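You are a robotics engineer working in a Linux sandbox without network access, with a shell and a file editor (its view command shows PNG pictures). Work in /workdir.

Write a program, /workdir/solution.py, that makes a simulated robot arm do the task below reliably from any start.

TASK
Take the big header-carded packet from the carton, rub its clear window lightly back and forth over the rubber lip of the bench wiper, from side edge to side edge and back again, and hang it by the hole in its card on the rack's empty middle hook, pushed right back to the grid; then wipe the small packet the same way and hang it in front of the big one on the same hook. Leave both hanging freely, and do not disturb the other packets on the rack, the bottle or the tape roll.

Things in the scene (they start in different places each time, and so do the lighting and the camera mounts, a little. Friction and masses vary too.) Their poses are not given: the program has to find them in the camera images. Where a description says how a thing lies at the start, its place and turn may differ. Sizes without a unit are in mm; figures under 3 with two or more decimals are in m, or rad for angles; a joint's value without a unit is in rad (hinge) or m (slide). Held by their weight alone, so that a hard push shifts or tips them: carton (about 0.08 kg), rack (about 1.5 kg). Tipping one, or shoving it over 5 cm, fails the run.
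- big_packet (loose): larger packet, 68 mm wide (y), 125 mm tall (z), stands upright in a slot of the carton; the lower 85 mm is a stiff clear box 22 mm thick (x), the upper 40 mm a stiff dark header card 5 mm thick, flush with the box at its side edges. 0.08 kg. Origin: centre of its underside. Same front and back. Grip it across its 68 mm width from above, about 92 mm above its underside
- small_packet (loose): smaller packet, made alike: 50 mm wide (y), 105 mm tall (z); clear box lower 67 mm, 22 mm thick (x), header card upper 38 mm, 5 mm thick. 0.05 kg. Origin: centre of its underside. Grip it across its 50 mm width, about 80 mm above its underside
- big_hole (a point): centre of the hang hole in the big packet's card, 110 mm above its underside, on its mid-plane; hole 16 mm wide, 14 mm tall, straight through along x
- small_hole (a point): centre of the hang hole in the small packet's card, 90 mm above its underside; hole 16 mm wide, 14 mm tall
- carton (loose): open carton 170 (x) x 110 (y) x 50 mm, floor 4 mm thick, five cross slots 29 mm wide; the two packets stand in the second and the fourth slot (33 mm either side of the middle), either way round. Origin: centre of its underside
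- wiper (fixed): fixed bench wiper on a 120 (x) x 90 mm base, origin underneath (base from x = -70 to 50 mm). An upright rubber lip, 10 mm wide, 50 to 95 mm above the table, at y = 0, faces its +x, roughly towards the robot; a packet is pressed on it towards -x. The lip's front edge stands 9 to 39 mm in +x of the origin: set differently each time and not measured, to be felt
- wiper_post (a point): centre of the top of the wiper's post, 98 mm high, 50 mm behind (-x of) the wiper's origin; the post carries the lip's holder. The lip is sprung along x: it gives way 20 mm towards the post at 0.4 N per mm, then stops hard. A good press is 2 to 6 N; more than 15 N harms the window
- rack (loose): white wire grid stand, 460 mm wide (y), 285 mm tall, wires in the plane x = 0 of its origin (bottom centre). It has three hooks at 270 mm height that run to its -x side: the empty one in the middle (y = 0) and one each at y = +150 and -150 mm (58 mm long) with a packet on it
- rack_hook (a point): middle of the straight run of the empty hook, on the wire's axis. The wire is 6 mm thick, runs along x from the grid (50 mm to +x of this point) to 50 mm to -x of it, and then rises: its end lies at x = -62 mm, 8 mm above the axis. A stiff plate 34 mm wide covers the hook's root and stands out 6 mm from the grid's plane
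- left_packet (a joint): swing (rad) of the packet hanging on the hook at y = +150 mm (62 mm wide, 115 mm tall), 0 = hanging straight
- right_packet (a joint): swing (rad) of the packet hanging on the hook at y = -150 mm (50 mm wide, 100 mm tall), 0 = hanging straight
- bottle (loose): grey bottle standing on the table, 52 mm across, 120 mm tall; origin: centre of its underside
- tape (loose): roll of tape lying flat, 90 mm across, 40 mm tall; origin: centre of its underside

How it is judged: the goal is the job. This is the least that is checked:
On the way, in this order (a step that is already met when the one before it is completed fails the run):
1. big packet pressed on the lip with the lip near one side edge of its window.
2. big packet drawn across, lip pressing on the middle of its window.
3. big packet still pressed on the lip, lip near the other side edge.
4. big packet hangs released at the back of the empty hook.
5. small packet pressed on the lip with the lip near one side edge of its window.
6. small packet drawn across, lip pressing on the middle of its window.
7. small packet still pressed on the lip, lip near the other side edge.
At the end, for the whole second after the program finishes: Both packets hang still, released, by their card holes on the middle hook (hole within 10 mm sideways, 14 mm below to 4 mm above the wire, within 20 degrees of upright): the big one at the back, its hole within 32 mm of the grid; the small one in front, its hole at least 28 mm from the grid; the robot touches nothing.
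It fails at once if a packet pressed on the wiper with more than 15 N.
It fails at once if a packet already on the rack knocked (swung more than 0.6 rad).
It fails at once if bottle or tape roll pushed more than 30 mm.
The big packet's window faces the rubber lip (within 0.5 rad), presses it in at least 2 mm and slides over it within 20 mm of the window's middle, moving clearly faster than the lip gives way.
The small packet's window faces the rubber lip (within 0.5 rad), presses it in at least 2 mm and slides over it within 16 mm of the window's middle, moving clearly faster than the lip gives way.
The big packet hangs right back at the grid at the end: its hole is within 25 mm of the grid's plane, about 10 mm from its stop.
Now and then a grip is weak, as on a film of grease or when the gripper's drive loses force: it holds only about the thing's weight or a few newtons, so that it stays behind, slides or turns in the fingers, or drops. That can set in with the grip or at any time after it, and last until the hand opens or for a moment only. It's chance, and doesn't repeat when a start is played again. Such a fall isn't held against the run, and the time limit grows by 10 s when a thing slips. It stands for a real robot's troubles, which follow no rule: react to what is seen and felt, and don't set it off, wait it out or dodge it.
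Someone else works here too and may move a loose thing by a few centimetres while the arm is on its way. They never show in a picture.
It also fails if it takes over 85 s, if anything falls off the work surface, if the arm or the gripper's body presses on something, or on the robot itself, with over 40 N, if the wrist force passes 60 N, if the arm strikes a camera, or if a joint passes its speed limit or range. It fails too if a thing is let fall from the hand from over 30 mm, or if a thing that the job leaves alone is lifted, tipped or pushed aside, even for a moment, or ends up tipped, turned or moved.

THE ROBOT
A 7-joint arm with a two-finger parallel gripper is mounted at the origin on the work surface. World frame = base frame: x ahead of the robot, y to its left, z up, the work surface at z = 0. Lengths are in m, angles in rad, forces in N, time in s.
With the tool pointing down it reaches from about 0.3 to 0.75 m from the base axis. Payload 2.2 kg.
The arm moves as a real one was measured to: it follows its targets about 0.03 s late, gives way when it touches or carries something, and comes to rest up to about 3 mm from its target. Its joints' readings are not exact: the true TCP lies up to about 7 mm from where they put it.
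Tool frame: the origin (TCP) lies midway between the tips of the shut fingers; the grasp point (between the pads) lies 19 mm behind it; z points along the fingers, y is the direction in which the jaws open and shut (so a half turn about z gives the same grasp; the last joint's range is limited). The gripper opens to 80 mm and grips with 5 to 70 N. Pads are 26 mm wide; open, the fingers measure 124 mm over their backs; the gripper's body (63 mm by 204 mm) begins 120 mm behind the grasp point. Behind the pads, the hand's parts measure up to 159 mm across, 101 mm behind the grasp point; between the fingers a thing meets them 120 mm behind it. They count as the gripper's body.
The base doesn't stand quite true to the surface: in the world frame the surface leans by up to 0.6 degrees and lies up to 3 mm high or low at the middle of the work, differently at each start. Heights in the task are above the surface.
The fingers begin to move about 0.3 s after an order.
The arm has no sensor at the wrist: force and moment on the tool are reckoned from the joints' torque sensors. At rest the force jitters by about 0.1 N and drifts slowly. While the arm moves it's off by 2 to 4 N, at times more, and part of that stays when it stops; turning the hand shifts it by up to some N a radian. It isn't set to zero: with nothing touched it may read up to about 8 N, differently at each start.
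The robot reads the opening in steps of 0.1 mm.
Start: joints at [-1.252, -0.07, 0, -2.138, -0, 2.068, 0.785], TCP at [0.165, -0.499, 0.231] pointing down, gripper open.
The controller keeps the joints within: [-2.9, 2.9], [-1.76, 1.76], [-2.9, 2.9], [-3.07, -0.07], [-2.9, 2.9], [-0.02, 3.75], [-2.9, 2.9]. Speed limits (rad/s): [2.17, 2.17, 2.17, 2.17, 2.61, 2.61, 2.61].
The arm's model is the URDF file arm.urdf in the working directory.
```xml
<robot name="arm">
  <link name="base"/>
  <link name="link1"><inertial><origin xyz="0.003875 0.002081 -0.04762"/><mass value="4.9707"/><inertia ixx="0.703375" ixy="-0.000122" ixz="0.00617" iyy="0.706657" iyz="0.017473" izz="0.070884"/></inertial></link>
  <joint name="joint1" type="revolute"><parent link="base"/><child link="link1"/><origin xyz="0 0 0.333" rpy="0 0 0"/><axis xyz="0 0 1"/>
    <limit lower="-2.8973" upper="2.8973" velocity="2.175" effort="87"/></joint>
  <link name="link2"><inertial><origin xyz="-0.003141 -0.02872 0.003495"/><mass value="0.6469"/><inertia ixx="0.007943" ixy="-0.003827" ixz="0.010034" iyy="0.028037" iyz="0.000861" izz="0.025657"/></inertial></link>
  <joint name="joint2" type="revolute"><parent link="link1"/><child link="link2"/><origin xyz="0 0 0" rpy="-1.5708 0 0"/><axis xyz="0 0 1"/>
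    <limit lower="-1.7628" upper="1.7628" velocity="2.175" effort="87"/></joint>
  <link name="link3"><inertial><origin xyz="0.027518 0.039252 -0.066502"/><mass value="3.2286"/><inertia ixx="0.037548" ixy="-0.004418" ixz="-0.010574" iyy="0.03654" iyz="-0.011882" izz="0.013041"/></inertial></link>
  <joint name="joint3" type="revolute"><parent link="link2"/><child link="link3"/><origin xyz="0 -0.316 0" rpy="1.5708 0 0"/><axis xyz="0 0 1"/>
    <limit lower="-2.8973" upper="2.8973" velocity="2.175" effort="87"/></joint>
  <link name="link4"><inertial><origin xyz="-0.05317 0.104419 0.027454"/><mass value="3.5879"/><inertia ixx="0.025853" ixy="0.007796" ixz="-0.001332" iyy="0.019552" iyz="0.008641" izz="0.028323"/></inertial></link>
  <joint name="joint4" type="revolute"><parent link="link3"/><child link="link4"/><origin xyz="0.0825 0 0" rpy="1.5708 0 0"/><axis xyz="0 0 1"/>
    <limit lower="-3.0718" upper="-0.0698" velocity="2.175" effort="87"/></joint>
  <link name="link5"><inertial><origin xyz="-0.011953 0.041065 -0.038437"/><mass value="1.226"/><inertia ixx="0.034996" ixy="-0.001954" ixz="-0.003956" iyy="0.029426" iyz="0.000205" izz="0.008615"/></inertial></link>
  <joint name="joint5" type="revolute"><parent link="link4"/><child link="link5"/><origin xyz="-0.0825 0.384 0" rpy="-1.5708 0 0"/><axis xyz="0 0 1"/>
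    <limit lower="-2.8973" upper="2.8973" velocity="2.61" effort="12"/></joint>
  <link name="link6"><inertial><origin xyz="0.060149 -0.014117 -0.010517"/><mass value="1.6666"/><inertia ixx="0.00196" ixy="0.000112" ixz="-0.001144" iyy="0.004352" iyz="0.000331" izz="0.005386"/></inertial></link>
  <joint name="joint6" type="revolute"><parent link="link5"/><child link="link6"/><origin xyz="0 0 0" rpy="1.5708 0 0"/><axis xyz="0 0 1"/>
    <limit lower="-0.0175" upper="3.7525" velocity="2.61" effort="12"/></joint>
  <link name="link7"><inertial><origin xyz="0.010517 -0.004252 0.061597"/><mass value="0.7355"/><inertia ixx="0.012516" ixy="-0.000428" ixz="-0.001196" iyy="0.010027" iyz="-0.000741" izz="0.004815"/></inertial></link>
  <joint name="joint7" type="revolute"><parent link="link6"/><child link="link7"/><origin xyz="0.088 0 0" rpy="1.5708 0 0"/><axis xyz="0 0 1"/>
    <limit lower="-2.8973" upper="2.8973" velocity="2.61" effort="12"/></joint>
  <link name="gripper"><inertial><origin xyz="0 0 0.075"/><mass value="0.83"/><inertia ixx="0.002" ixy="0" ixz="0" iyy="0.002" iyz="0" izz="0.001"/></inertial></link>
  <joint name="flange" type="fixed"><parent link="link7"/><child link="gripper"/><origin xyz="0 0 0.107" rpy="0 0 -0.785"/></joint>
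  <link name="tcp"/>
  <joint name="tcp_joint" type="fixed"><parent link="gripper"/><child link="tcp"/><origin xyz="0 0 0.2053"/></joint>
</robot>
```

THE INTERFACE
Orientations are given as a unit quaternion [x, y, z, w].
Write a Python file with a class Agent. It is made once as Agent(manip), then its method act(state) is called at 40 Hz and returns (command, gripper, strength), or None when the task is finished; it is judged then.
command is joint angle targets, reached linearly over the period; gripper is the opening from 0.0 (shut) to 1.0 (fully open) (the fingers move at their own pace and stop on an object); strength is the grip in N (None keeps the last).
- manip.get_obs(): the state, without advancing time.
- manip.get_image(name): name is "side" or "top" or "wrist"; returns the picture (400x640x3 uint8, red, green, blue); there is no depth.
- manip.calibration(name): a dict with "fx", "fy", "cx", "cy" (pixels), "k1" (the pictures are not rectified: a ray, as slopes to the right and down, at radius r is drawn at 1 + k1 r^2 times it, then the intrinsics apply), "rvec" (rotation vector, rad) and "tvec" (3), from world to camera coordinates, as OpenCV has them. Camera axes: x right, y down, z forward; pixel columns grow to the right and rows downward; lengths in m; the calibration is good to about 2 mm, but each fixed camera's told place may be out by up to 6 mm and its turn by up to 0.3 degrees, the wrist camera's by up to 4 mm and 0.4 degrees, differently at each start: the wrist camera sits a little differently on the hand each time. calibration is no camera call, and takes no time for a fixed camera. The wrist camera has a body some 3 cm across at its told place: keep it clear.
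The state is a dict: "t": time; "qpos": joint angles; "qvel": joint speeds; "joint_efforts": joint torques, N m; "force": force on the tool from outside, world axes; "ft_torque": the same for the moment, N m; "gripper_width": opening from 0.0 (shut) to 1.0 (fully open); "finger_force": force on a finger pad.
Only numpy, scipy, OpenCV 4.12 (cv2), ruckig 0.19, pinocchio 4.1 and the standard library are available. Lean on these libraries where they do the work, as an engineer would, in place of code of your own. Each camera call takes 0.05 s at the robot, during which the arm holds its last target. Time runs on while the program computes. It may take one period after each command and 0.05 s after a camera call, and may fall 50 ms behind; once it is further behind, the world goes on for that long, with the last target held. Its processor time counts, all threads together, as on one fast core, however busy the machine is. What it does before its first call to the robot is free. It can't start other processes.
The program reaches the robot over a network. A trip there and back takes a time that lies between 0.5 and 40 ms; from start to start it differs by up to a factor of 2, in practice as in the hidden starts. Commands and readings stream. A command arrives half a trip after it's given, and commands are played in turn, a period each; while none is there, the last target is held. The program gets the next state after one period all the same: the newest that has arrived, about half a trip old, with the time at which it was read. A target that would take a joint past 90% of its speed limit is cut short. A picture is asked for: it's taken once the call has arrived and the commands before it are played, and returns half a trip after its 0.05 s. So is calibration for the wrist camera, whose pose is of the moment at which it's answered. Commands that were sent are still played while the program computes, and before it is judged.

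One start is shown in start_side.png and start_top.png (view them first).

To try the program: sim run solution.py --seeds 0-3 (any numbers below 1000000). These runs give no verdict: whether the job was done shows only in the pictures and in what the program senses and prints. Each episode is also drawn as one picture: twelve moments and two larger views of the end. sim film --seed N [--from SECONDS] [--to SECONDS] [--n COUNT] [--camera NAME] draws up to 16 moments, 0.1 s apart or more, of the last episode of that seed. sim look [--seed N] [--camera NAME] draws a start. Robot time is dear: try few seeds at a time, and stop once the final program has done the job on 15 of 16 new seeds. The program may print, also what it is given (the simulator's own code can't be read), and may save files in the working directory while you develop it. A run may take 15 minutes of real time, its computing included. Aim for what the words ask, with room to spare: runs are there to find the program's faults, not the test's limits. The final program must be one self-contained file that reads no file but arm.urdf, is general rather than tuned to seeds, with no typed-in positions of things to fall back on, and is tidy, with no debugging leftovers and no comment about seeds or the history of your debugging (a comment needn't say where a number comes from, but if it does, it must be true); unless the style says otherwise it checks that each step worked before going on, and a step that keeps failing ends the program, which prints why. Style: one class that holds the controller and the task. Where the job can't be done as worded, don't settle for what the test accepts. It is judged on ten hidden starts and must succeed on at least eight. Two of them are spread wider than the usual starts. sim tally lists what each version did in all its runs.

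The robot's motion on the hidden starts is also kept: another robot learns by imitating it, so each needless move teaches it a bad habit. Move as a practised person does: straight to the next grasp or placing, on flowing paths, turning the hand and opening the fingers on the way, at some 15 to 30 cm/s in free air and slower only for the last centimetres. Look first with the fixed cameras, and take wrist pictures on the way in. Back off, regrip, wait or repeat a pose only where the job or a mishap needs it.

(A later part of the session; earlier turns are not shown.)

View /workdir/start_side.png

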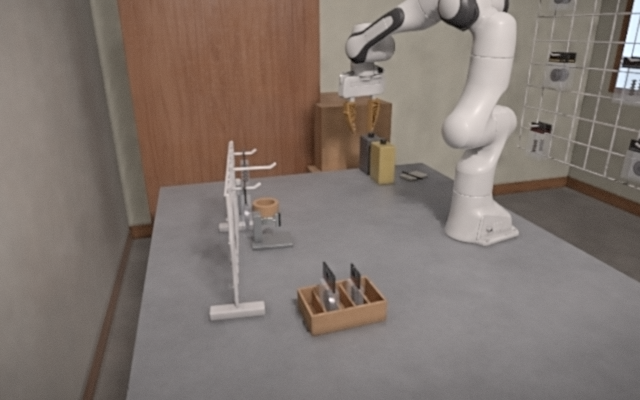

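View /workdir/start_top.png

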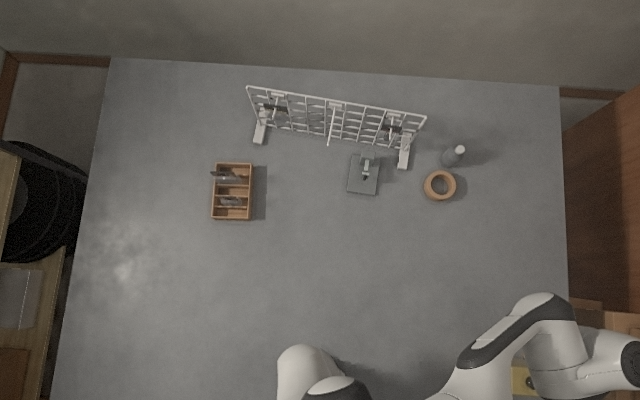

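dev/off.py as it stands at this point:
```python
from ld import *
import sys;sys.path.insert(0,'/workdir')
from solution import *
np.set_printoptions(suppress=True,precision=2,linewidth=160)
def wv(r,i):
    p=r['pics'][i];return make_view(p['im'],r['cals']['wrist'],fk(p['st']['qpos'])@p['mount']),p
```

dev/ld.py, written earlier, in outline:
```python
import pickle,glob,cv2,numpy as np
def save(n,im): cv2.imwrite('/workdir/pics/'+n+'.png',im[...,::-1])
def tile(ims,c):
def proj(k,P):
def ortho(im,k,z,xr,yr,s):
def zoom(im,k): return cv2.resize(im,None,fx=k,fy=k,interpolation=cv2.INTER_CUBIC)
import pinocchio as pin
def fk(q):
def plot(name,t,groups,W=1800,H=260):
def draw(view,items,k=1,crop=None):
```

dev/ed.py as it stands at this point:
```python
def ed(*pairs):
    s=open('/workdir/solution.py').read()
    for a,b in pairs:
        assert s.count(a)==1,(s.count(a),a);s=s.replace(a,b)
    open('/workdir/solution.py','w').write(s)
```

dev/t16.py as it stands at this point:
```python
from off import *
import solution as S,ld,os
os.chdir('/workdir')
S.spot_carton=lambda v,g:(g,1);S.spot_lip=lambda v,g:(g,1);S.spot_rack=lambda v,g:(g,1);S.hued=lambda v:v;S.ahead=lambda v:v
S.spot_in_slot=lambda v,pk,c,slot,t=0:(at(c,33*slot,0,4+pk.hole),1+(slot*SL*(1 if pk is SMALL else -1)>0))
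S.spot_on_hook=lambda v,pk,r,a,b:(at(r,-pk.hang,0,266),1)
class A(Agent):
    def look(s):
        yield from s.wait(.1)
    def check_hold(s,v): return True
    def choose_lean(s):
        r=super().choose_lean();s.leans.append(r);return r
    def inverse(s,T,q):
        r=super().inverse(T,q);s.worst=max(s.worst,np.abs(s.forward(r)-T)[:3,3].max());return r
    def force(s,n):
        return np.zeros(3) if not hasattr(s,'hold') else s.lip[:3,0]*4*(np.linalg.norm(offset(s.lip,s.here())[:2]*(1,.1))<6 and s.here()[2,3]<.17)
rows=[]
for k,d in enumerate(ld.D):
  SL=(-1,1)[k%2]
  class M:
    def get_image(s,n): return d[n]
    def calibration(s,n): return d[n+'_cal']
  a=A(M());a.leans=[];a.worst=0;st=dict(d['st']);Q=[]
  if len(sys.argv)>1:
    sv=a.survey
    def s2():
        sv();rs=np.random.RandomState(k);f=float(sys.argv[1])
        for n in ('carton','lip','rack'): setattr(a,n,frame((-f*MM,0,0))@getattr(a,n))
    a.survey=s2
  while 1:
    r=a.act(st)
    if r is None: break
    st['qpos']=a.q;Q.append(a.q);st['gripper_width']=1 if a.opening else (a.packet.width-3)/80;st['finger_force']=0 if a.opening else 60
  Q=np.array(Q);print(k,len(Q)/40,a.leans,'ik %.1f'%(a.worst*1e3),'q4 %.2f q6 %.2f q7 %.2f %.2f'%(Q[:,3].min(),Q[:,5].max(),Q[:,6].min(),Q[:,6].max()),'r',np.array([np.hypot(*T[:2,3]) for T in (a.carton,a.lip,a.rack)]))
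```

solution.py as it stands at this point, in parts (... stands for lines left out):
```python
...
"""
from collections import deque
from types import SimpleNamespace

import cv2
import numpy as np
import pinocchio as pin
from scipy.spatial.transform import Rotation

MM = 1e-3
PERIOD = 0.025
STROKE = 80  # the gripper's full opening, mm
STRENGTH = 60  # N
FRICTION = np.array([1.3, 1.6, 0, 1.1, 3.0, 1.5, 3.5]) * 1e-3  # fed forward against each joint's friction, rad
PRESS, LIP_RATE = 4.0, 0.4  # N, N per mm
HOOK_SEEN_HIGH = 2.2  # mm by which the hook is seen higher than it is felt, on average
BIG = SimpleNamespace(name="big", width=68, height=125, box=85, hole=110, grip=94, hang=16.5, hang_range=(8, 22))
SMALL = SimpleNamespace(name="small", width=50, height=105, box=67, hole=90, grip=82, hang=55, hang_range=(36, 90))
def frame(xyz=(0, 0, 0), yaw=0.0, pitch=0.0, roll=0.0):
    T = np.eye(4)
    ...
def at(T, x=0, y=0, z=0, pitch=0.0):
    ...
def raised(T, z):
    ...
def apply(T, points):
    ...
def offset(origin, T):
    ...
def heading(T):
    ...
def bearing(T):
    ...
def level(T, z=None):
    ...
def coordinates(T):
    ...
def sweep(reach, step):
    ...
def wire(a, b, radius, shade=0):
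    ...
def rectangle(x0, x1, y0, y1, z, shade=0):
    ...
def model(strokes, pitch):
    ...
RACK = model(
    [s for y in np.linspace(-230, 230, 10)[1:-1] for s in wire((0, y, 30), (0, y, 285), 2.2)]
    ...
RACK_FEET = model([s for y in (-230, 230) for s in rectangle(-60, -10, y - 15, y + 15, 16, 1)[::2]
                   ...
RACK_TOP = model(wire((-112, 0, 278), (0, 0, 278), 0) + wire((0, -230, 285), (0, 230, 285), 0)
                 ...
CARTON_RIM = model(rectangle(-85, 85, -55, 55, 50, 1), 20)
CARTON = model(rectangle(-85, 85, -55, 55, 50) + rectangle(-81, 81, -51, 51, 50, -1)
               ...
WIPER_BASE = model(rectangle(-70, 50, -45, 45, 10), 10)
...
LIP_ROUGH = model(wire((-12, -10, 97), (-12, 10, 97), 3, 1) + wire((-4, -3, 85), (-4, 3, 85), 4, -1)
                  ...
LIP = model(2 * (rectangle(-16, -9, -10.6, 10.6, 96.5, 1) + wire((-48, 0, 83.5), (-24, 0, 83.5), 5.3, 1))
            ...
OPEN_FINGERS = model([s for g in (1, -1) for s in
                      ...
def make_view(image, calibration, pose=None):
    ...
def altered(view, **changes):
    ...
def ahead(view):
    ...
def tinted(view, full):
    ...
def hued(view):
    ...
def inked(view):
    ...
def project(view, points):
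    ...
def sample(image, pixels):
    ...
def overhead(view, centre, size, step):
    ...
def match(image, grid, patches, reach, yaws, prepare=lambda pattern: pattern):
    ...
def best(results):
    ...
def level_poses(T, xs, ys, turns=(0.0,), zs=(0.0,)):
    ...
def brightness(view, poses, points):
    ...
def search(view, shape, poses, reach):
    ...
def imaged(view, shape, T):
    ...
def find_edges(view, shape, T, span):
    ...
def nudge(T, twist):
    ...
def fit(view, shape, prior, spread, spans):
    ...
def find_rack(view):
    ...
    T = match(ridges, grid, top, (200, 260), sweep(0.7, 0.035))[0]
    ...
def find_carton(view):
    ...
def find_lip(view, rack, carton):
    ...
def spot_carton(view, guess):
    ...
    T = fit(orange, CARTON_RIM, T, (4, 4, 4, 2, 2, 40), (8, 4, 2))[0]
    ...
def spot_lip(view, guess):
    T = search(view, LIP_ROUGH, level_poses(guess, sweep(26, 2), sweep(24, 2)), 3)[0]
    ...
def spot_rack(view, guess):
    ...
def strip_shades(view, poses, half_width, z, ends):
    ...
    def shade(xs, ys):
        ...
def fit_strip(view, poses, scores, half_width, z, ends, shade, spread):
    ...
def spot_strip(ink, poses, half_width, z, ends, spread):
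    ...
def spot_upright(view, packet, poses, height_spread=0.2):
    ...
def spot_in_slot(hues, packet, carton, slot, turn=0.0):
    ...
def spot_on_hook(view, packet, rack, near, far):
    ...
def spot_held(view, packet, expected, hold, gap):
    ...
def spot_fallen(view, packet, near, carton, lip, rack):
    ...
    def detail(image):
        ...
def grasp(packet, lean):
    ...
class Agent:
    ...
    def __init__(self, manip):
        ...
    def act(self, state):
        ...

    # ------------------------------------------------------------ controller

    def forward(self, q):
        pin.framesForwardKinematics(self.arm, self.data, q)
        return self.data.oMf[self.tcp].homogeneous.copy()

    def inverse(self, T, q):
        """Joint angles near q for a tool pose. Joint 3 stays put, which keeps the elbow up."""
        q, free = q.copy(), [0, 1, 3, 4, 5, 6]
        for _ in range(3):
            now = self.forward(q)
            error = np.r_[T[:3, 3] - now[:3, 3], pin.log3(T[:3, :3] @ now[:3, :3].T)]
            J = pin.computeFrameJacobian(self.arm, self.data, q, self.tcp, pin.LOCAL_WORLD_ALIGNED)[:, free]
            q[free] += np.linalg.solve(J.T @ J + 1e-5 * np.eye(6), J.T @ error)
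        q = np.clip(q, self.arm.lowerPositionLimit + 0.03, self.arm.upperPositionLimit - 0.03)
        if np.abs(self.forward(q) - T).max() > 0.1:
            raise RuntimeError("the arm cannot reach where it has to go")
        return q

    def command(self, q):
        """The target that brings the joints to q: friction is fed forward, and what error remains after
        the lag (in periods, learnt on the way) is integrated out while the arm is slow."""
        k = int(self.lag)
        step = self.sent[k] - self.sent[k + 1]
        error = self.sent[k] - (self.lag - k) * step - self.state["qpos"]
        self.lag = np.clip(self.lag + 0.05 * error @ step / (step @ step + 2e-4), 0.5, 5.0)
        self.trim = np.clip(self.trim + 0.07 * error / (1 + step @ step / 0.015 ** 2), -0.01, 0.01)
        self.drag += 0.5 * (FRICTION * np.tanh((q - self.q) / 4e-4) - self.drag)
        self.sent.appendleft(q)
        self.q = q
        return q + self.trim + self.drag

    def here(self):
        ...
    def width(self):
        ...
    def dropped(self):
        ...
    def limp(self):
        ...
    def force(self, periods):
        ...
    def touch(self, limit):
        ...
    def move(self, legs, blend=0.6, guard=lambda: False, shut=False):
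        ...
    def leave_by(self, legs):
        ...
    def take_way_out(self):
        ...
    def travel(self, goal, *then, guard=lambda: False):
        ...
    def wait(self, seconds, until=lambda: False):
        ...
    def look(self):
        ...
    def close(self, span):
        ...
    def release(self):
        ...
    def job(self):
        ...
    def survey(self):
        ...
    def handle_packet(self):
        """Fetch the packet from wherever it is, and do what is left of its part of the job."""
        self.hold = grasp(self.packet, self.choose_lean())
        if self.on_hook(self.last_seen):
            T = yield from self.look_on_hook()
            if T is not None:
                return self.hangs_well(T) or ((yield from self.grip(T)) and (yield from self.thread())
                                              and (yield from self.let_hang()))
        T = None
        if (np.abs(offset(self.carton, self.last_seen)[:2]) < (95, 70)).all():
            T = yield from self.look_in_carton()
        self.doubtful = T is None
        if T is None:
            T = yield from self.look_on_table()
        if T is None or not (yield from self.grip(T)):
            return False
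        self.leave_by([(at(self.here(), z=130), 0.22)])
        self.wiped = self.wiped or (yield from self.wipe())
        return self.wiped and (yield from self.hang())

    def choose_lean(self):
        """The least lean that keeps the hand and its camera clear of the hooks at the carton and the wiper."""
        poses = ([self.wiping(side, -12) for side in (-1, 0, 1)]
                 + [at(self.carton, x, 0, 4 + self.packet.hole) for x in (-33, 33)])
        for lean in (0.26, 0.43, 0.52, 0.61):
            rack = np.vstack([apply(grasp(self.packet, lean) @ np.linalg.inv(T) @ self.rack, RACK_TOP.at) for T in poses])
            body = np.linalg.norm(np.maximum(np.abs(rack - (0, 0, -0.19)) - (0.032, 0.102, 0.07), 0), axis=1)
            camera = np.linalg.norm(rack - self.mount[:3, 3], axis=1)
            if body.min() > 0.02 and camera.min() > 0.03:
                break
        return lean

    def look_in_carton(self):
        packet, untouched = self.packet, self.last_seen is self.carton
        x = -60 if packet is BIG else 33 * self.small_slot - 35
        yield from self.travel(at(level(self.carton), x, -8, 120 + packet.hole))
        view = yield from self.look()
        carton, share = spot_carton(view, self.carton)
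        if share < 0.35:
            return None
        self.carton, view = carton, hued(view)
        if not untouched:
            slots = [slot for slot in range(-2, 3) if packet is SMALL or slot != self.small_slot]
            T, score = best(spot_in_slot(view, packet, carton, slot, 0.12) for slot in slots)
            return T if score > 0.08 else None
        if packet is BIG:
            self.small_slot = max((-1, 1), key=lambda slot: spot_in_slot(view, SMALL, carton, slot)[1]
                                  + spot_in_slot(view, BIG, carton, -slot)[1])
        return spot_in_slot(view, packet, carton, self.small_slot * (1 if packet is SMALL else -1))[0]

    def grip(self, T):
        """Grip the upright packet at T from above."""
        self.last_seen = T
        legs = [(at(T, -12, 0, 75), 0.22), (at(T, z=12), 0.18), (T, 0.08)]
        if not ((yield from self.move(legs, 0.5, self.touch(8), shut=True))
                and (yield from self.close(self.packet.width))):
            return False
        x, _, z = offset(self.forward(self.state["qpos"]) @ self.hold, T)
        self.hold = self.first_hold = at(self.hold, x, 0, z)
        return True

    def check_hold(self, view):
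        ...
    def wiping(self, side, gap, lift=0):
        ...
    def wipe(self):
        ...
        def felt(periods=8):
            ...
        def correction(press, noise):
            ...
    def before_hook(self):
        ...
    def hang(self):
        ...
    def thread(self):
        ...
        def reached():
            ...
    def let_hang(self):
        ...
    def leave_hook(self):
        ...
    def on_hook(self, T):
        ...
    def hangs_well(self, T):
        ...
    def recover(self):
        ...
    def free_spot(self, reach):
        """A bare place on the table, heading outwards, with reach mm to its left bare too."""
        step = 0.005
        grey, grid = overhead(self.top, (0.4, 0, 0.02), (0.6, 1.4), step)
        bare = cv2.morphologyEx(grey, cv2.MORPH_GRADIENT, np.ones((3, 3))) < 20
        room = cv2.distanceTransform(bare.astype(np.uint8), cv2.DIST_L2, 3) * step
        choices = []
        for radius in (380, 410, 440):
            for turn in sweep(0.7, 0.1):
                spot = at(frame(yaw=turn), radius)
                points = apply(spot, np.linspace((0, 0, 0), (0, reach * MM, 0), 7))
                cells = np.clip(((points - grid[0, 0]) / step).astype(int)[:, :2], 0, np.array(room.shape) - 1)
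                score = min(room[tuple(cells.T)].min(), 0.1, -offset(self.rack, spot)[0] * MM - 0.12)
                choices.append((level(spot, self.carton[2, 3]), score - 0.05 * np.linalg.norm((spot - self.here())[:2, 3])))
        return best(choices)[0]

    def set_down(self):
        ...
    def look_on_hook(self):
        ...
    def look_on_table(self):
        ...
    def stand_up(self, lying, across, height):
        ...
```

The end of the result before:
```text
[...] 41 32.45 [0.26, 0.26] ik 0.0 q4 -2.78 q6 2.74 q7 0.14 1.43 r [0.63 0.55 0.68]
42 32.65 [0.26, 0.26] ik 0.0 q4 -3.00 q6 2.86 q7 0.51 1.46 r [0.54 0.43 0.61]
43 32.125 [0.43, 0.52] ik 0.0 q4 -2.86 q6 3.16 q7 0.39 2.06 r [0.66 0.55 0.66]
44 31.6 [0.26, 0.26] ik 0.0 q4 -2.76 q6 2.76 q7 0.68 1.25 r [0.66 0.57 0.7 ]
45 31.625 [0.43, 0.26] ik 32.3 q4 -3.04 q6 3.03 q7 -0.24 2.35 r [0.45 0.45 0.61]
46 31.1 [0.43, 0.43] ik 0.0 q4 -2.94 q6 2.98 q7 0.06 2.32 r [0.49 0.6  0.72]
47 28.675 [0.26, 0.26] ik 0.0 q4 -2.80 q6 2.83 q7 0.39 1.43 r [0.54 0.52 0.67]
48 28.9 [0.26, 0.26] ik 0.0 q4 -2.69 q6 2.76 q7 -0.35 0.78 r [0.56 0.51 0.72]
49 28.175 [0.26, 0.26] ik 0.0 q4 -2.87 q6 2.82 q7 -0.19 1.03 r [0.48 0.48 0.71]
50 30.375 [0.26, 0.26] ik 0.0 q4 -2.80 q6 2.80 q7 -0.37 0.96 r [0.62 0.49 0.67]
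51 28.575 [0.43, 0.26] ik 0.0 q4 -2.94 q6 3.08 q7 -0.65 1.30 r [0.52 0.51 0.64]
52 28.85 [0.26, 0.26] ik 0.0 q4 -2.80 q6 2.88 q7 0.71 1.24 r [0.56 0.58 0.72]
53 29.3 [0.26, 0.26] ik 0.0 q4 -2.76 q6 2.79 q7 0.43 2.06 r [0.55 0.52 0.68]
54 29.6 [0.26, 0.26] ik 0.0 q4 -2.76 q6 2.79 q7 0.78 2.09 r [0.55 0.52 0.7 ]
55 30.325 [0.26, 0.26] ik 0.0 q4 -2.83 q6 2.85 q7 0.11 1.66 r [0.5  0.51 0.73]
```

```bash
cd /workdir/dev; cat > t17.py <<'E'
from off import *
import solution as S,ld,os
os.chdir('/workdir')
def clear(a,poses,lean):
    rack = np.vstack([apply(grasp(a.packet, lean) @ np.linalg.inv(T) @ a.rack, RACK_TOP.at) for T in poses])
    body = np.linalg.norm(np.maximum(np.abs(rack - (0, 0, -0.19)) - (0.032, 0.102, 0.07), 0), axis=1)
    return body.min()*1e3, np.linalg.norm(rack - a.mount[:3, 3], axis=1).min()*1e3
def reach(a,poses,lean):
    o=[]
    for T in poses:
        q=np.array([bearing(T),0,0,-2.3,0,2.4,.8]);G=T@np.linalg.inv(grasp(a.packet,lean));free=[0,1,3,4,5,6]
        for _ in range(40):
            now=a.forward(q);e=np.r_[G[:3,3]-now[:3,3],pin.log3(G[:3,:3]@now[:3,:3].T)];J=pin.computeFrameJacobian(a.arm,a.data,q,a.tcp,pin.LOCAL_WORLD_ALIGNED)[:,free]
            q[free]+=.5*np.linalg.solve(J.T@J+1e-4*np.eye(6),J.T@e)
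        o.append(q[3])
    return min(o)
for k in (10,12,15,24,27,38,43,45,46,51):
  d=ld.D[k]
  class M:
    def get_image(s,n): return d[n]
    def calibration(s,n): return d[n+'_cal']
  a=Agent(M());a.state=d['st'];a.survey();print(k,'lip',offset(a.rack,a.lip)[:2].round(),'%.2f'%heading(np.linalg.inv(a.rack)@a.lip@frame(yaw=np.pi)),'carton',offset(a.rack,a.carton)[:2].round())
  for a.packet in (BIG,SMALL):
   W=[a.wiping(s,-12) for s in (-1,0,1)];C=[at(a.carton,x,0,4+a.packet.hole) for x in (-33,33)]
   print('  ',' | '.join('%.2f w %2.0f %2.0f %.2f c %2.0f %2.0f %.2f'%(l,*np.minimum(99,clear(a,W,l)),reach(a,W,l),*np.minimum(99,clear(a,C,l)),reach(a,C,l)) for l in (.26,.35,.43,.52)))
E
python3 t17.py; python3 - <<'E'
import sys;sys.path.insert(0,'/workdir/dev')
from ld import *
for n in (20,21):
    L=run(n)['log'];q=np.array([l[2] for l in L]);print(np.abs(np.diff(q,axis=0)).max(0)*40,q[:,4].min(),q[:,4].max())
E
```

```text
10 lip [-160.  -87.] 0.15 carton [-273.  287.]
   0.26 w 70 65 -2.87 c 99 99 -2.57 | 0.35 w 82 81 -2.95 c 99 99 -2.59 | 0.43 w 92 95 -3.02 c 99 99 -2.61 | 0.52 w 99 99 -3.08 c 99 99 -2.61
   0.26 w 71 68 -2.87 c 99 99 -2.57 | 0.35 w 83 83 -2.95 c 99 99 -2.59 | 0.43 w 94 97 -3.02 c 99 99 -2.60 | 0.52 w 99 99 -3.07 c 99 99 -2.60
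12 lip [-133.  -32.] -0.40 carton [-59. 362.]
   0.26 w 18 47 -2.65 c 52 99 -2.10 | 0.35 w 32 44 -2.72 c 65 99 -2.17 | 0.43 w 44 46 -2.76 c 78 99 -2.20 | 0.52 w 56 52 -2.73 c 91 99 -2.22
   0.26 w 19 52 -2.64 c 54 99 -2.10 | 0.35 w 33 48 -2.71 c 69 99 -2.16 | 0.43 w 45 50 -2.74 c 82 99 -2.20 | 0.52 w 57 56 -2.72 c 96 99 -2.21
15 lip [-125.  -23.] 0.24 carton [-198. -284.]
   0.26 w 30 29 -2.40 c 93 99 -2.63 | 0.35 w 43 33 -2.48 c 99 99 -2.71 | 0.43 w 54 40 -2.55 c 99 99 -2.75 | 0.52 w 66 52 -2.57 c 99 99 -2.57
   0.26 w 30 29 -2.39 c 95 99 -2.63 | 0.35 w 44 33 -2.48 c 99 99 -2.71 | 0.43 w 56 41 -2.54 c 99 99 -2.72 | 0.52 w 68 52 -2.56 c 99 99 -2.50
24 lip [-155. -129.] 0.05 carton [-154.   41.]
   0.26 w 60 66 -2.83 c 30 23 -2.72 | 0.35 w 73 82 -2.91 c 46 23 -2.76 | 0.43 w 83 97 -2.98 c 60 29 -2.77 | 0.52 w 93 99 -3.04 c 74 42 -2.76
   0.26 w 61 64 -2.83 c 33 26 -2.72 | 0.35 w 74 81 -2.91 c 50 25 -2.75 | 0.43 w 84 96 -2.98 c 65 31 -2.75 | 0.52 w 95 99 -3.01 c 80 44 -2.74
27 lip [-125.  127.] 0.10 carton [-195. -337.]
   0.26 w 12 43 -2.74 c 99 99 -2.29 | 0.35 w 26 58 -2.82 c 99 99 -2.33 | 0.43 w 38 71 -2.88 c 99 99 -2.35 | 0.52 w 50 87 -2.95 c 99 99 -2.36
   0.26 w 14 43 -2.74 c 99 99 -2.29 | 0.35 w 27 58 -2.82 c 99 99 -2.33 | 0.43 w 39 71 -2.88 c 99 99 -2.34 | 0.52 w 52 87 -2.88 c 99 99 -2.35
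38 lip [-140.   46.] 0.18 carton [-108. -349.]
   0.26 w 31 34 -2.76 c 71 99 -2.57 | 0.35 w 44 37 -2.84 c 84 99 -2.64 | 0.43 w 56 45 -2.91 c 96 99 -2.65 | 0.52 w 67 57 -2.95 c 99 99 -2.59
   0.26 w 32 32 -2.76 c 73 99 -2.57 | 0.35 w 45 35 -2.84 c 87 99 -2.63 | 0.43 w 57 43 -2.91 c 99 99 -2.62 | 0.52 w 69 56 -2.88 c 99 99 -2.55
43 lip [-114.  -10.] -0.33 carton [-69. 390.]
   0.26 w 10 33 -2.47 c 80 99 -2.17 | 0.35 w 24 34 -2.56 c 91 99 -2.24 | 0.43 w 36 34 -2.62 c 99 99 -2.28 | 0.52 w 49 40 -2.63 c 99 99 -2.29
   0.26 w 11 35 -2.47 c 82 99 -2.17 | 0.35 w 25 34 -2.55 c 94 99 -2.24 | 0.43 w 37 33 -2.62 c 99 99 -2.27 | 0.52 w 50 39 -2.61 c 99 99 -2.27
45 lip [-134.  123.] 0.13 carton [-197.  444.]
   0.26 w 18 50 -2.81 c 99 99 -2.82 | 0.35 w 32 66 -2.89 c 99 99 -2.85 | 0.43 w 44 80 -2.93 c 99 99 -2.86 | 0.52 w 56 86 -2.90 c 99 99 -2.86
   0.26 w 19 51 -2.81 c 99 99 -2.82 | 0.35 w 33 67 -2.88 c 99 99 -2.84 | 0.43 w 45 81 -2.91 c 99 99 -2.84 | 0.52 w 58 92 -2.88 c 99 99 -2.84
46 lip [-107.   58.] 0.18 carton [-303.  358.]
   0.26 w  0 35 -2.30 c 99 99 -2.73 | 0.35 w 11 36 -2.39 c 99 99 -2.77 | 0.43 w 24 36 -2.45 c 99 99 -2.77 | 0.52 w 37 36 -2.47 c 99 99 -2.76
   0.26 w  0 38 -2.30 c 99 99 -2.73 | 0.35 w 12 38 -2.38 c 99 99 -2.76 | 0.43 w 25 37 -2.44 c 99 99 -2.75 | 0.52 w 38 37 -2.45 c 99 99 -2.74
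51 lip [-146.  -72.] -0.35 carton [-267. -305.]
   0.26 w 19 78 -2.62 c 99 99 -2.63 | 0.35 w 33 80 -2.70 c 99 99 -2.67 | 0.43 w 45 81 -2.77 c 99 99 -2.68 | 0.52 w 57 86 -2.80 c 99 99 -2.68
   0.26 w 20 77 -2.62 c 99 99 -2.63 | 0.35 w 34 87 -2.70 c 99 99 -2.67 | 0.43 w 46 88 -2.77 c 99 99 -2.67 | 0.52 w 58 92 -2.76 c 99 99 -2.66
[0.78366549 0.78269305 0.         0.70325128 1.50001071 0.82201835
 1.75781738] -0.577925135549414 1.0151424538859677
[0.64123819 0.83752995 0.         0.70552561 1.28259294 0.84744111
 1.06579809] -0.3279909353394899 0.7862581102245955
```

```bash
cd /workdir/dev; cat > t18.py <<'E'
from off import *
import ld
ims=[];o=[]
for k,d in enumerate(ld.D):
    v=make_view(d['top'],d['top_cal']);R,a=find_rack(v);C,b=find_carton(v);L,c=find_lip(v,R,C);o.append([k,*offset(R,C)[:2],heading(np.linalg.inv(R)@C),*offset(R,L)[:2]])
    if k in (24,38): ims+=[draw(v,[(RACK_FEET,R),(CARTON_RIM,C),(LIP,L)],1),d['side']]
o=np.array(o);print(o[np.argsort(np.abs(o[:,2]))][:14]);save('z',zoom(tile(ims,2),1.4))
E
python3 t18.py
```

View /workdir/pics/z.png

```text
[[  24.   -154.01   40.73   -0.01 -154.86 -128.54]
 [  19.   -170.43   88.81    0.26 -126.04 -102.09]
 [  47.   -159.85   93.15    0.04 -136.45  -81.29]
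 [  53.   -146.45  130.73   -0.5  -155.36  -45.57]
 [  54.   -166.66  135.43   -0.52 -183.75  -89.32]
 [  18.   -212.47 -139.07   -0.15 -196.19  134.16]
 [  49.   -291.75 -139.79    0.   -229.45   68.67]
 [  52.   -203.35  141.87    0.24 -141.22  -48.4 ]
 [  17.   -209.6  -150.84    0.37 -133.21  112.18]
 [  20.   -226.03 -154.87    0.1  -245.76    8.48]
 [  40.   -235.6   163.3     0.09 -249.5  -161.06]
 [   0.   -179.71 -164.89   -0.08 -226.24  124.35]
 [  23.   -184.21  171.09    0.12 -121.57  -79.31]
 [  34.   -198.45  174.83    0.3  -122.95  -53.84]]
```

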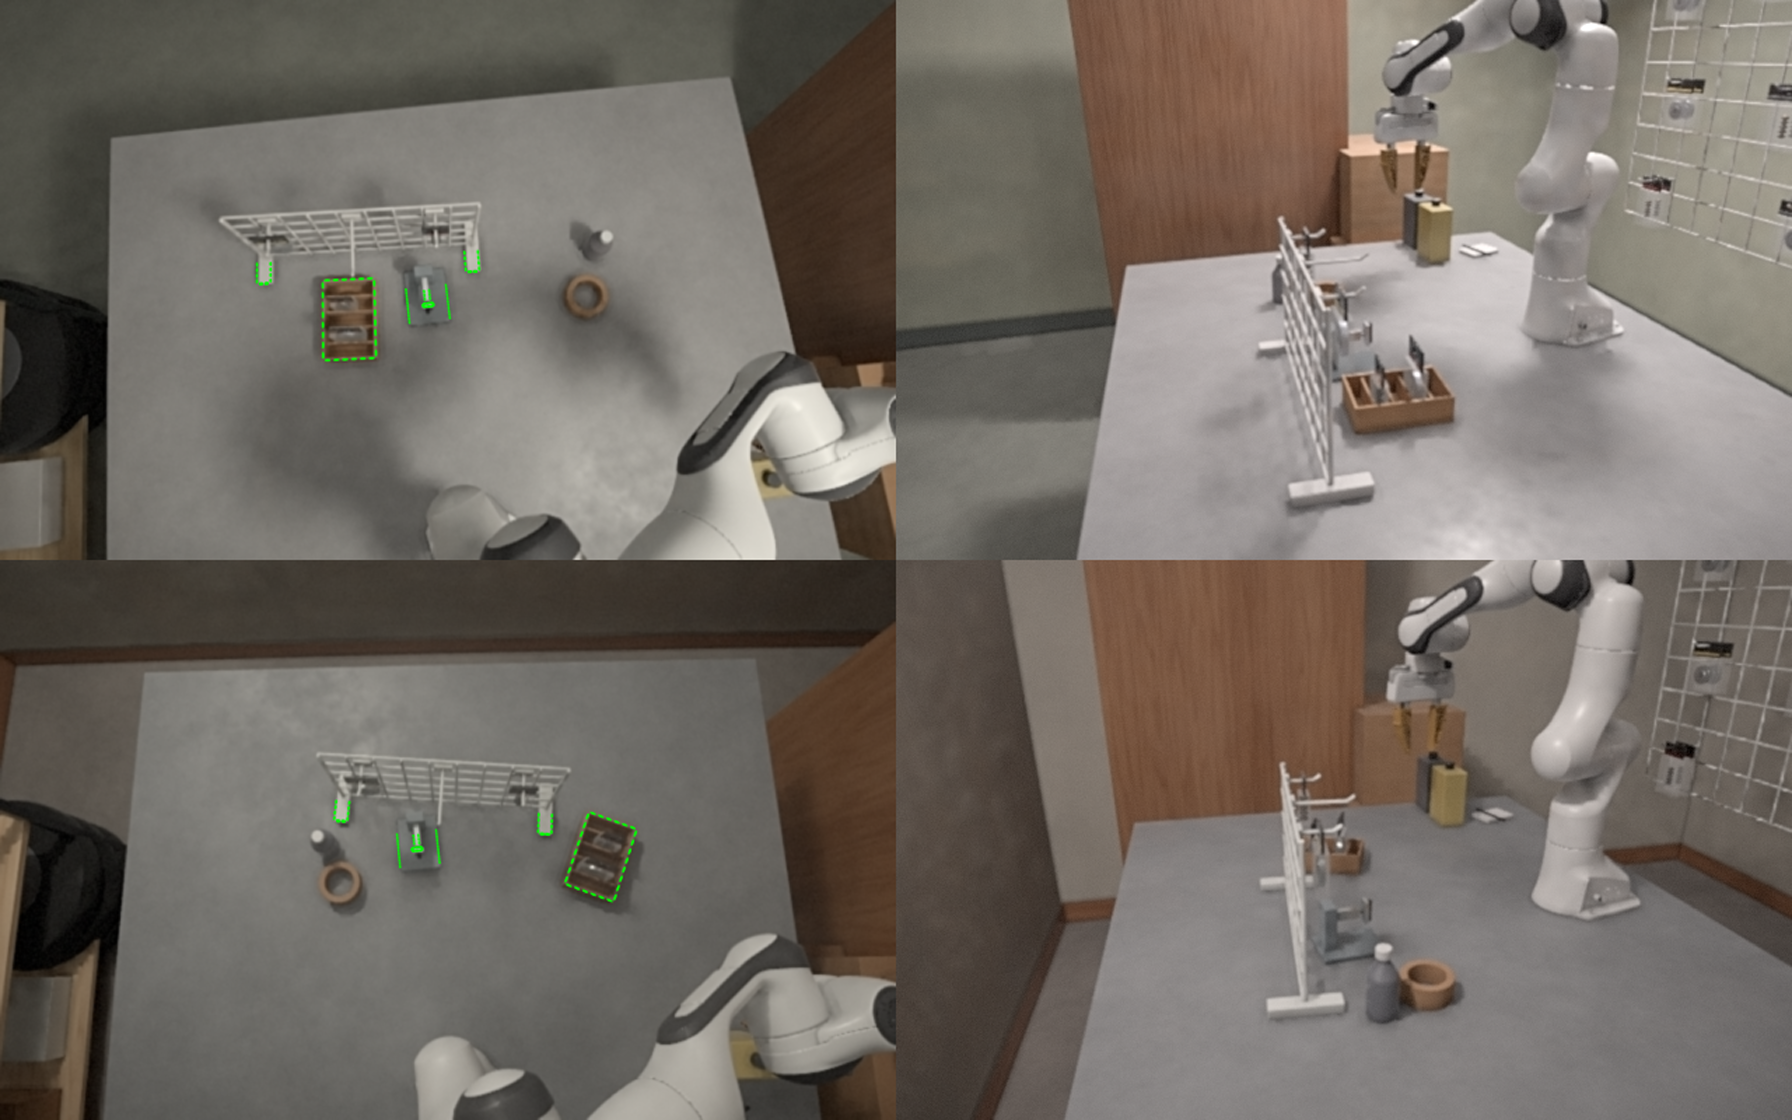

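```bash
cd /workdir/dev; cat > e11.py <<'E'
from ed import ed
s=open('/workdir/solution.py').read()
ed(('from scipy.spatial','from scipy.optimize import lsq_linear\nfrom scipy.spatial'),
(s[s.index('    def inverse(self'):s.index('    def command(self')],'''    def inverse(self, T, q):
        """Joint angles near q for a tool pose. Joint 3 stays put, which keeps the elbow up.
        At a joint's limit, as when the elbow is folded close to the base, the tool's tilt gives way."""
        q, free, weight = q.copy(), [0, 1, 3, 4, 5, 6], np.repeat([1, 0.04], 3)
        low, high = self.arm.lowerPositionLimit + 0.04, self.arm.upperPositionLimit - 0.04
        for _ in range(3):
            now = self.forward(q)
            error = weight * np.r_[T[:3, 3] - now[:3, 3], pin.log3(T[:3, :3] @ now[:3, :3].T)]
            J = pin.computeFrameJacobian(self.arm, self.data, q, self.tcp, pin.LOCAL_WORLD_ALIGNED)[:, free]
            damped = np.vstack([weight[:, None] * J, 5e-4 * np.eye(6)])
            q[free] += lsq_linear(damped, np.r_[error, np.zeros(6)], ((low - q)[free], (high - q)[free]), "bvls").x
        if np.linalg.norm(error) > 0.015:
            raise RuntimeError("the arm cannot reach where it has to go")
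        return q

'''),
(s[s.index('    def choose_lean(self'):s.index('    def look_in_carton(self')],'''    def choose_lean(self):
        """The least lean that keeps the hand and its camera well clear of the hooks at the carton and the wiper,
        and the flange clear of the arm's base; failing that, the best compromise."""
        poses = ([self.wiping(side, -12) for side in (-1, 0, 1)]
                 + [at(self.carton, x, 0, z + self.packet.hole) for x in (-33, 33) for z in (4, 20)])

        def margin(lean):
            tools = [T @ np.linalg.inv(grasp(self.packet, lean)) for T in poses]
            rack = np.vstack([apply(np.linalg.inv(tool) @ self.rack, RACK_TOP.at) for tool in tools])
            body = np.linalg.norm(np.maximum(np.abs(rack - (0, 0, -0.19)) - (0.032, 0.102, 0.07), 0), axis=1).min()
            camera = np.linalg.norm(rack - self.mount[:3, 3], axis=1).min()
            reach = min(np.hypot(*at(tool, z=-312)[:2, 3]) for tool in tools)
            return min(0, body - 0.042, 3 * (camera - 0.03), 3 * (reach - 0.305))

        return max((0.26, 0.35, 0.43, 0.52), key=margin)

'''),
('''        self.leave_by([(at(self.here(), z=130), 0.22)])
''','''        self.leave_by([(at(self.here(), z=70), 0.22), (at(self.here(), -18, 0, 130), 0.25)])
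'''),
('''        x, _, z = offset(self.forward(self.state["qpos"]) @ self.hold, T)
        self.hold = self.first_hold = at(self.hold, x, 0, z)
''','''        miss = np.linalg.inv(self.forward(self.state["qpos"]) @ self.hold) @ T
        self.hold = self.first_hold = self.hold @ frame(miss[:3, 3] * (1, 0, 1), pitch=np.arcsin(miss[0, 2]))
'''),
('for radius in (380, 410, 440):','for radius in (400, 430, 460):'))
E
python3 e11.py
python3 - <<'E'
s=open('t16.py').read()
s=s.replace("st=dict(d['st']);Q=[]","st=dict(d['st']);Q=[];C=[]")
s=s.replace("Q.append(a.q);","Q.append(a.q);C.append(clr(a));")
s=s.replace("rows=[]","""def boxd(P,c,h): return np.linalg.norm(np.maximum(np.abs(P-np.array(c)*MM)-np.array(h)*MM,0),axis=1).min()*1e3
HK=model(wire((-112,0,278),(-100,0,270),0)+wire((-100,0,270),(0,0,270),0),4).at
OT=model(wire((0,-230,285),(0,230,285),0)+[s for y in (-150,150) for s in wire((-70,y,278),(0,y,270),0)+rectangle(-60,-10,y-31,y+31,170)+rectangle(-60,-10,y-31,y+31,230)]+[s for y in (-230,230) for s in wire((0,y,0),(0,y,285),0)],8).at
WP=model(rectangle(-105,-60,-20,20,98)+wire((-60,0,97),(-8,0,97),0),8).at
def clr(a):
    T=a.forward(a.q);I=np.linalg.inv(T);h=a.here();o=offset(a.rack,h);athook=abs(o[1])<12 and o[2]>250
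    P=apply(I@a.rack,OT if athook else np.vstack([HK,OT]));ALL=apply(I@a.rack,np.vstack([HK,OT]))
    pk=a.packet;H=np.linalg.inv(a.hold);W=apply(I@a.lip,WP);Cn=apply(I@a.carton,model(rectangle(-85,85,-55,55,50)+rectangle(-33,33,-30,30,109),8).at)
    pb=lambda P:boxd(apply(H,P),(0,0,pk.height/2-pk.hole),(11,pk.width/2,pk.height/2)) if a.carrying else 99
    ol=offset(a.lip,h)
    return [boxd(ALL,(0,0,-190),(32,102,51)),np.linalg.norm(ALL-a.mount[:3,3],axis=1).min()*1e3,99 if athook else boxd(P,(0,0,-70),(14,62,70)),99 if athook else pb(P),99 if ol[0]<30 and abs(ol[1])<35 and ol[2]<150 else pb(W),boxd(W,(0,0,-70),(14,62,70))]
rows=[]""")
s=s.replace("'r',np.array([np.hypot(*T[:2,3]) for T in (a.carton,a.lip,a.rack)])","'body cam fing pk pkW fW',np.min(C,0).round(),'v %.2f'%(np.abs(np.diff(Q,axis=0)).max()*40),'acc %.0f'%(np.abs(np.diff(Q,2,axis=0)).max()*1600)")
open('t16.py','w').write(s)
E
python3 t16.py | grep -v ^Both
```

```text
0 28.875 [0.26, 0.26] ik 0.0 q4 -3.02 q6 2.87 q7 0.07 1.33 body cam fing pk pkW fW [73. 65. 33. 63. 27. 12.] v 1.08 acc 4
1 30.175 [0.26, 0.26] ik 0.0 q4 -2.77 q6 2.80 q7 -0.51 1.06 body cam fing pk pkW fW [68. 83. 30. 57. 27. 12.] v 1.06 acc 4
2 32.225 [0.35, 0.35] ik 0.0 q4 -2.82 q6 2.88 q7 0.18 1.91 body cam fing pk pkW fW [42. 70. 32. 52. 27. 13.] v 1.01 acc 4
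3 31.025 [0.26, 0.26] ik 0.0 q4 -2.76 q6 2.76 q7 0.23 2.18 body cam fing pk pkW fW [42. 49. 33. 52. 27. 12.] v 1.39 acc 4
4 30.975 [0.26, 0.26] ik 0.0 q4 -2.89 q6 2.85 q7 0.30 1.68 body cam fing pk pkW fW [ 84. 122.  30.  58.  27.  12.] v 0.99 acc 3
5 29.25 [0.35, 0.35] ik 0.0 q4 -2.80 q6 2.93 q7 -0.68 1.27 body cam fing pk pkW fW [48. 70. 32. 52. 27. 13.] v 1.96 acc 38
6 30.15 [0.35, 0.35] ik 0.0 q4 -2.66 q6 2.88 q7 -0.25 1.31 body cam fing pk pkW fW [51. 82. 32. 53. 27. 13.] v 0.89 acc 4
7 30.575 [0.26, 0.26] ik 0.0 q4 -2.96 q6 2.81 q7 0.48 1.79 body cam fing pk pkW fW [84. 70. 30. 86. 27. 12.] v 1.12 acc 4
8 32.9 [0.26, 0.26] ik 0.0 q4 -2.91 q6 2.89 q7 0.29 1.54 body cam fing pk pkW fW [ 84. 139.  28.  54.  27.  12.] v 1.34 acc 4
9 29.875 [0.26, 0.26] ik 0.0 q4 -2.98 q6 2.81 q7 0.51 1.93 body cam fing pk pkW fW [ 84. 131.  33.  78.  27.  12.] v 1.26 acc 5
10 31.65 [0.26, 0.26] ik 0.0 q4 -3.02 q6 2.81 q7 0.56 2.09 body cam fing pk pkW fW [70. 67. 30. 58. 27. 12.] v 1.13 acc 4
11 29.5 [0.26, 0.26] ik 0.0 q4 -2.97 q6 2.83 q7 0.73 1.72 body cam fing pk pkW fW [84. 71. 30. 63. 27. 12.] v 0.89 acc 4
12 31.925 [0.43, 0.43] ik 0.0 q4 -2.85 q6 3.00 q7 0.76 2.01 body cam fing pk pkW fW [43. 43. 33. 55. 27. 14.] v 1.93 acc 6
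13 30.15 [0.26, 0.26] ik 0.0 q4 -2.83 q6 2.79 q7 0.74 2.18 body cam fing pk pkW fW [61. 34. 33. 79. 27. 12.] v 0.95 acc 3
14 29.275 [0.26, 0.26] ik 0.0 q4 -2.92 q6 2.84 q7 0.04 0.97 body cam fing pk pkW fW [80. 55. 30. 93. 27. 12.] v 1.08 acc 4
15 28.175 [0.35, 0.35] ik 0.0 q4 -2.71 q6 3.03 q7 0.36 1.03 body cam fing pk pkW fW [43. 31. 31. 52. 27. 13.] v 1.49 acc 5
16 29.85 [0.26, 0.26] ik 0.0 q4 -2.66 q6 2.77 q7 -0.13 0.82 body cam fing pk pkW fW [84. 97. 28. 54. 27. 12.] v 0.84 acc 4
17 28.475 [0.35, 0.35] ik 0.0 q4 -2.74 q6 2.89 q7 -0.62 1.38 body cam fing pk pkW fW [49. 71. 36. 52. 27. 13.] v 1.84 acc 5
18 28.45 [0.26, 0.26] ik 0.0 q4 -2.94 q6 2.85 q7 -0.04 0.78 body cam fing pk pkW fW [73. 89. 36. 57. 27. 12.] v 0.86 acc 4
19 28.55 [0.43, 0.43] ik 0.0 q4 -2.93 q6 3.08 q7 0.72 1.77 body cam fing pk pkW fW [33. 69. 39. 51. 27. 14.] v 1.47 acc 6
20 28.325 [0.26, 0.26] ik 0.0 q4 -2.98 q6 2.83 q7 -0.19 1.22 body cam fing pk pkW fW [84. 98. 33. 99. 27. 12.] v 1.74 acc 5
21 29.4 [0.35, 0.35] ik 0.0 q4 -2.66 q6 2.91 q7 -0.86 0.95 body cam fing pk pkW fW [43. 62. 32. 54. 27. 13.] v 1.60 acc 5
22 30.3 [0.43, 0.43] ik 0.0 q4 -2.95 q6 3.02 q7 -0.78 1.50 body cam fing pk pkW fW [48. 67. 33. 52. 27. 14.] v 1.23 acc 5
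23 29.65 [0.35, 0.35] ik 0.0 q4 -2.85 q6 2.94 q7 0.63 1.86 body cam fing pk pkW fW [44. 57. 33. 44. 27. 13.] v 0.99 acc 4
24 29.075 [0.43, 0.43] ik 0.5 q4 -3.03 q6 3.10 q7 0.74 2.34 body cam fing pk pkW fW [40. 29. 46. 40. 27. 14.] v 1.37 acc 20
25 30.575 [0.26, 0.26] ik 0.0 q4 -2.64 q6 2.74 q7 -0.12 1.43 body cam fing pk pkW fW [77. 64. 28. 57. 27. 12.] v 1.03 acc 4
26 31.1 [0.43, 0.35] ik 0.0 q4 -2.76 q6 3.02 q7 -0.76 1.27 body cam fing pk pkW fW [44. 35. 30. 56. 27. 13.] v 1.23 acc 4
27 31.4 [0.52, 0.52] ik 0.5 q4 -3.03 q6 3.26 q7 -1.01 0.78 body cam fing pk pkW fW [50. 88. 34. 51. 27. 15.] v 1.95 acc 43
28 29.0 [0.26, 0.26] ik 0.0 q4 -2.78 q6 2.80 q7 0.01 0.86 body cam fing pk pkW fW [84. 74. 30. 69. 27. 12.] v 0.81 acc 4
29 29.025 [0.26, 0.26] ik 0.0 q4 -3.01 q6 2.88 q7 0.13 1.14 body cam fing pk pkW fW [84. 93. 33. 70. 27. 12.] v 0.92 acc 4
30 29.625 [0.26, 0.26] ik 0.0 q4 -2.82 q6 2.78 q7 -0.15 1.38 body cam fing pk pkW fW [81. 77. 30. 55. 27. 12.] v 1.58 acc 5
31 28.85 [0.35, 0.26] ik 0.0 q4 -2.81 q6 2.93 q7 -0.15 1.04 body cam fing pk pkW fW [43. 95. 31. 56. 27. 12.] v 0.93 acc 4
32 29.975 [0.26, 0.26] ik 0.0 q4 -2.78 q6 2.79 q7 0.76 1.86 body cam fing pk pkW fW [84. 58. 33. 63. 27. 12.] v 0.80 acc 3
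33 31.775 [0.26, 0.26] ik 0.0 q4 -2.77 q6 2.78 q7 0.72 1.62 body cam fing pk pkW fW [67. 70. 30. 85. 27. 12.] v 1.10 acc 4
34 29.65 [0.35, 0.35] ik 0.0 q4 -2.88 q6 2.95 q7 0.46 1.80 body cam fing pk pkW fW [47. 54. 36. 38. 27. 13.] v 1.46 acc 6
35 30.975 [0.26, 0.26] ik 0.0 q4 -2.75 q6 2.78 q7 0.55 2.26 body cam fing pk pkW fW [48. 54. 31. 58. 27. 12.] v 1.54 acc 5
36 30.475 [0.26, 0.26] ik 0.0 q4 -2.86 q6 2.81 q7 0.31 1.96 body cam fing pk pkW fW [72. 75. 30. 52. 27. 12.] v 1.29 acc 4
37 29.3 [0.26, 0.35] ik 0.0 q4 -2.72 q6 2.93 q7 0.10 0.88 body cam fing pk pkW fW [53. 35. 31. 72. 27. 13.] v 0.80 acc 4
38 29.125 [0.35, 0.35] ik 0.0 q4 -3.00 q6 3.00 q7 0.08 1.13 body cam fing pk pkW fW [44. 33. 31. 60. 27. 13.] v 0.99 acc 3
39 30.25 [0.26, 0.26] ik 0.0 q4 -2.74 q6 2.69 q7 0.79 1.87 body cam fing pk pkW fW [50. 58. 30. 51. 27. 12.] v 0.84 acc 4
40 30.7 [0.26, 0.26] ik 0.0 q4 -3.00 q6 2.90 q7 0.63 1.51 body cam fing pk pkW fW [ 84. 105.  37.  62.  27.  12.] v 0.92 acc 4
41 32.35 [0.26, 0.26] ik 0.0 q4 -2.78 q6 2.74 q7 0.14 1.43 body cam fing pk pkW fW [46. 52. 28. 47. 27. 12.] v 1.29 acc 5
42 32.55 [0.26, 0.26] ik 0.0 q4 -3.00 q6 2.86 q7 0.51 1.46 body cam fing pk pkW fW [ 70. 133.  30.  67.  27.  12.] v 0.93 acc 4
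43 32.275 [0.52, 0.52] ik 0.0 q4 -2.90 q6 3.17 q7 0.38 2.23 body cam fing pk pkW fW [48. 37. 34. 53. 27. 15.] v 1.93 acc 37
44 31.525 [0.43, 0.43] ik 0.0 q4 -2.86 q6 3.05 q7 0.57 1.64 body cam fing pk pkW fW [45. 82. 33. 51. 27. 14.] v 0.80 acc 4
45 31.5 [0.43, 0.43] ik 0.4 q4 -3.03 q6 3.03 q7 -0.24 2.35 body cam fing pk pkW fW [43. 81. 31. 51. 27. 14.] v 1.66 acc 15
46 31.1 [0.52, 0.52] ik 0.0 q4 -2.99 q6 3.09 q7 -0.30 2.69 body cam fing pk pkW fW [36. 34. 35. 48. 27. 15.] v 1.75 acc 8
47 28.55 [0.35, 0.35] ik 0.0 q4 -2.86 q6 2.94 q7 0.26 1.67 body cam fing pk pkW fW [33. 64. 40. 53. 27. 13.] v 1.55 acc 5
48 28.875 [0.26, 0.26] ik 0.0 q4 -2.69 q6 2.76 q7 -0.35 0.78 body cam fing pk pkW fW [84. 93. 31. 63. 27. 12.] v 0.97 acc 4
49 28.125 [0.26, 0.26] ik 0.0 q4 -2.87 q6 2.82 q7 -0.19 1.03 body cam fing pk pkW fW [ 84. 105.  37.  75.  27.  12.] v 1.28 acc 4
50 30.3 [0.26, 0.26] ik 0.0 q4 -2.80 q6 2.80 q7 -0.37 0.96 body cam fing pk pkW fW [84. 85. 28. 54. 27. 12.] v 0.96 acc 4
51 28.525 [0.43, 0.43] ik 0.0 q4 -2.94 q6 3.09 q7 -0.65 1.30 body cam fing pk pkW fW [44. 81. 33. 54. 27. 14.] v 1.37 acc 4
52 28.8 [0.35, 0.35] ik 0.0 q4 -2.87 q6 3.02 q7 0.71 1.36 body cam fing pk pkW fW [46. 57. 36. 61. 27. 13.] v 0.79 acc 4
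53 29.375 [0.35, 0.26] ik 0.0 q4 -2.83 q6 2.93 q7 0.31 2.26 body cam fing pk pkW fW [24. 53. 25. 38. 27. 12.] v 1.95 acc 38
54 29.55 [0.26, 0.26] ik 0.0 q4 -2.76 q6 2.79 q7 0.78 2.09 body cam fing pk pkW fW [43. 85. 33. 52. 27. 12.] v 1.52 acc 4
55 30.25 [0.26, 0.26] ik 0.0 q4 -2.85 q6 2.85 q7 0.11 1.66 body cam fing pk pkW fW [ 84. 143.  30.  60.  27.  12.] v 1.00 acc 4
```

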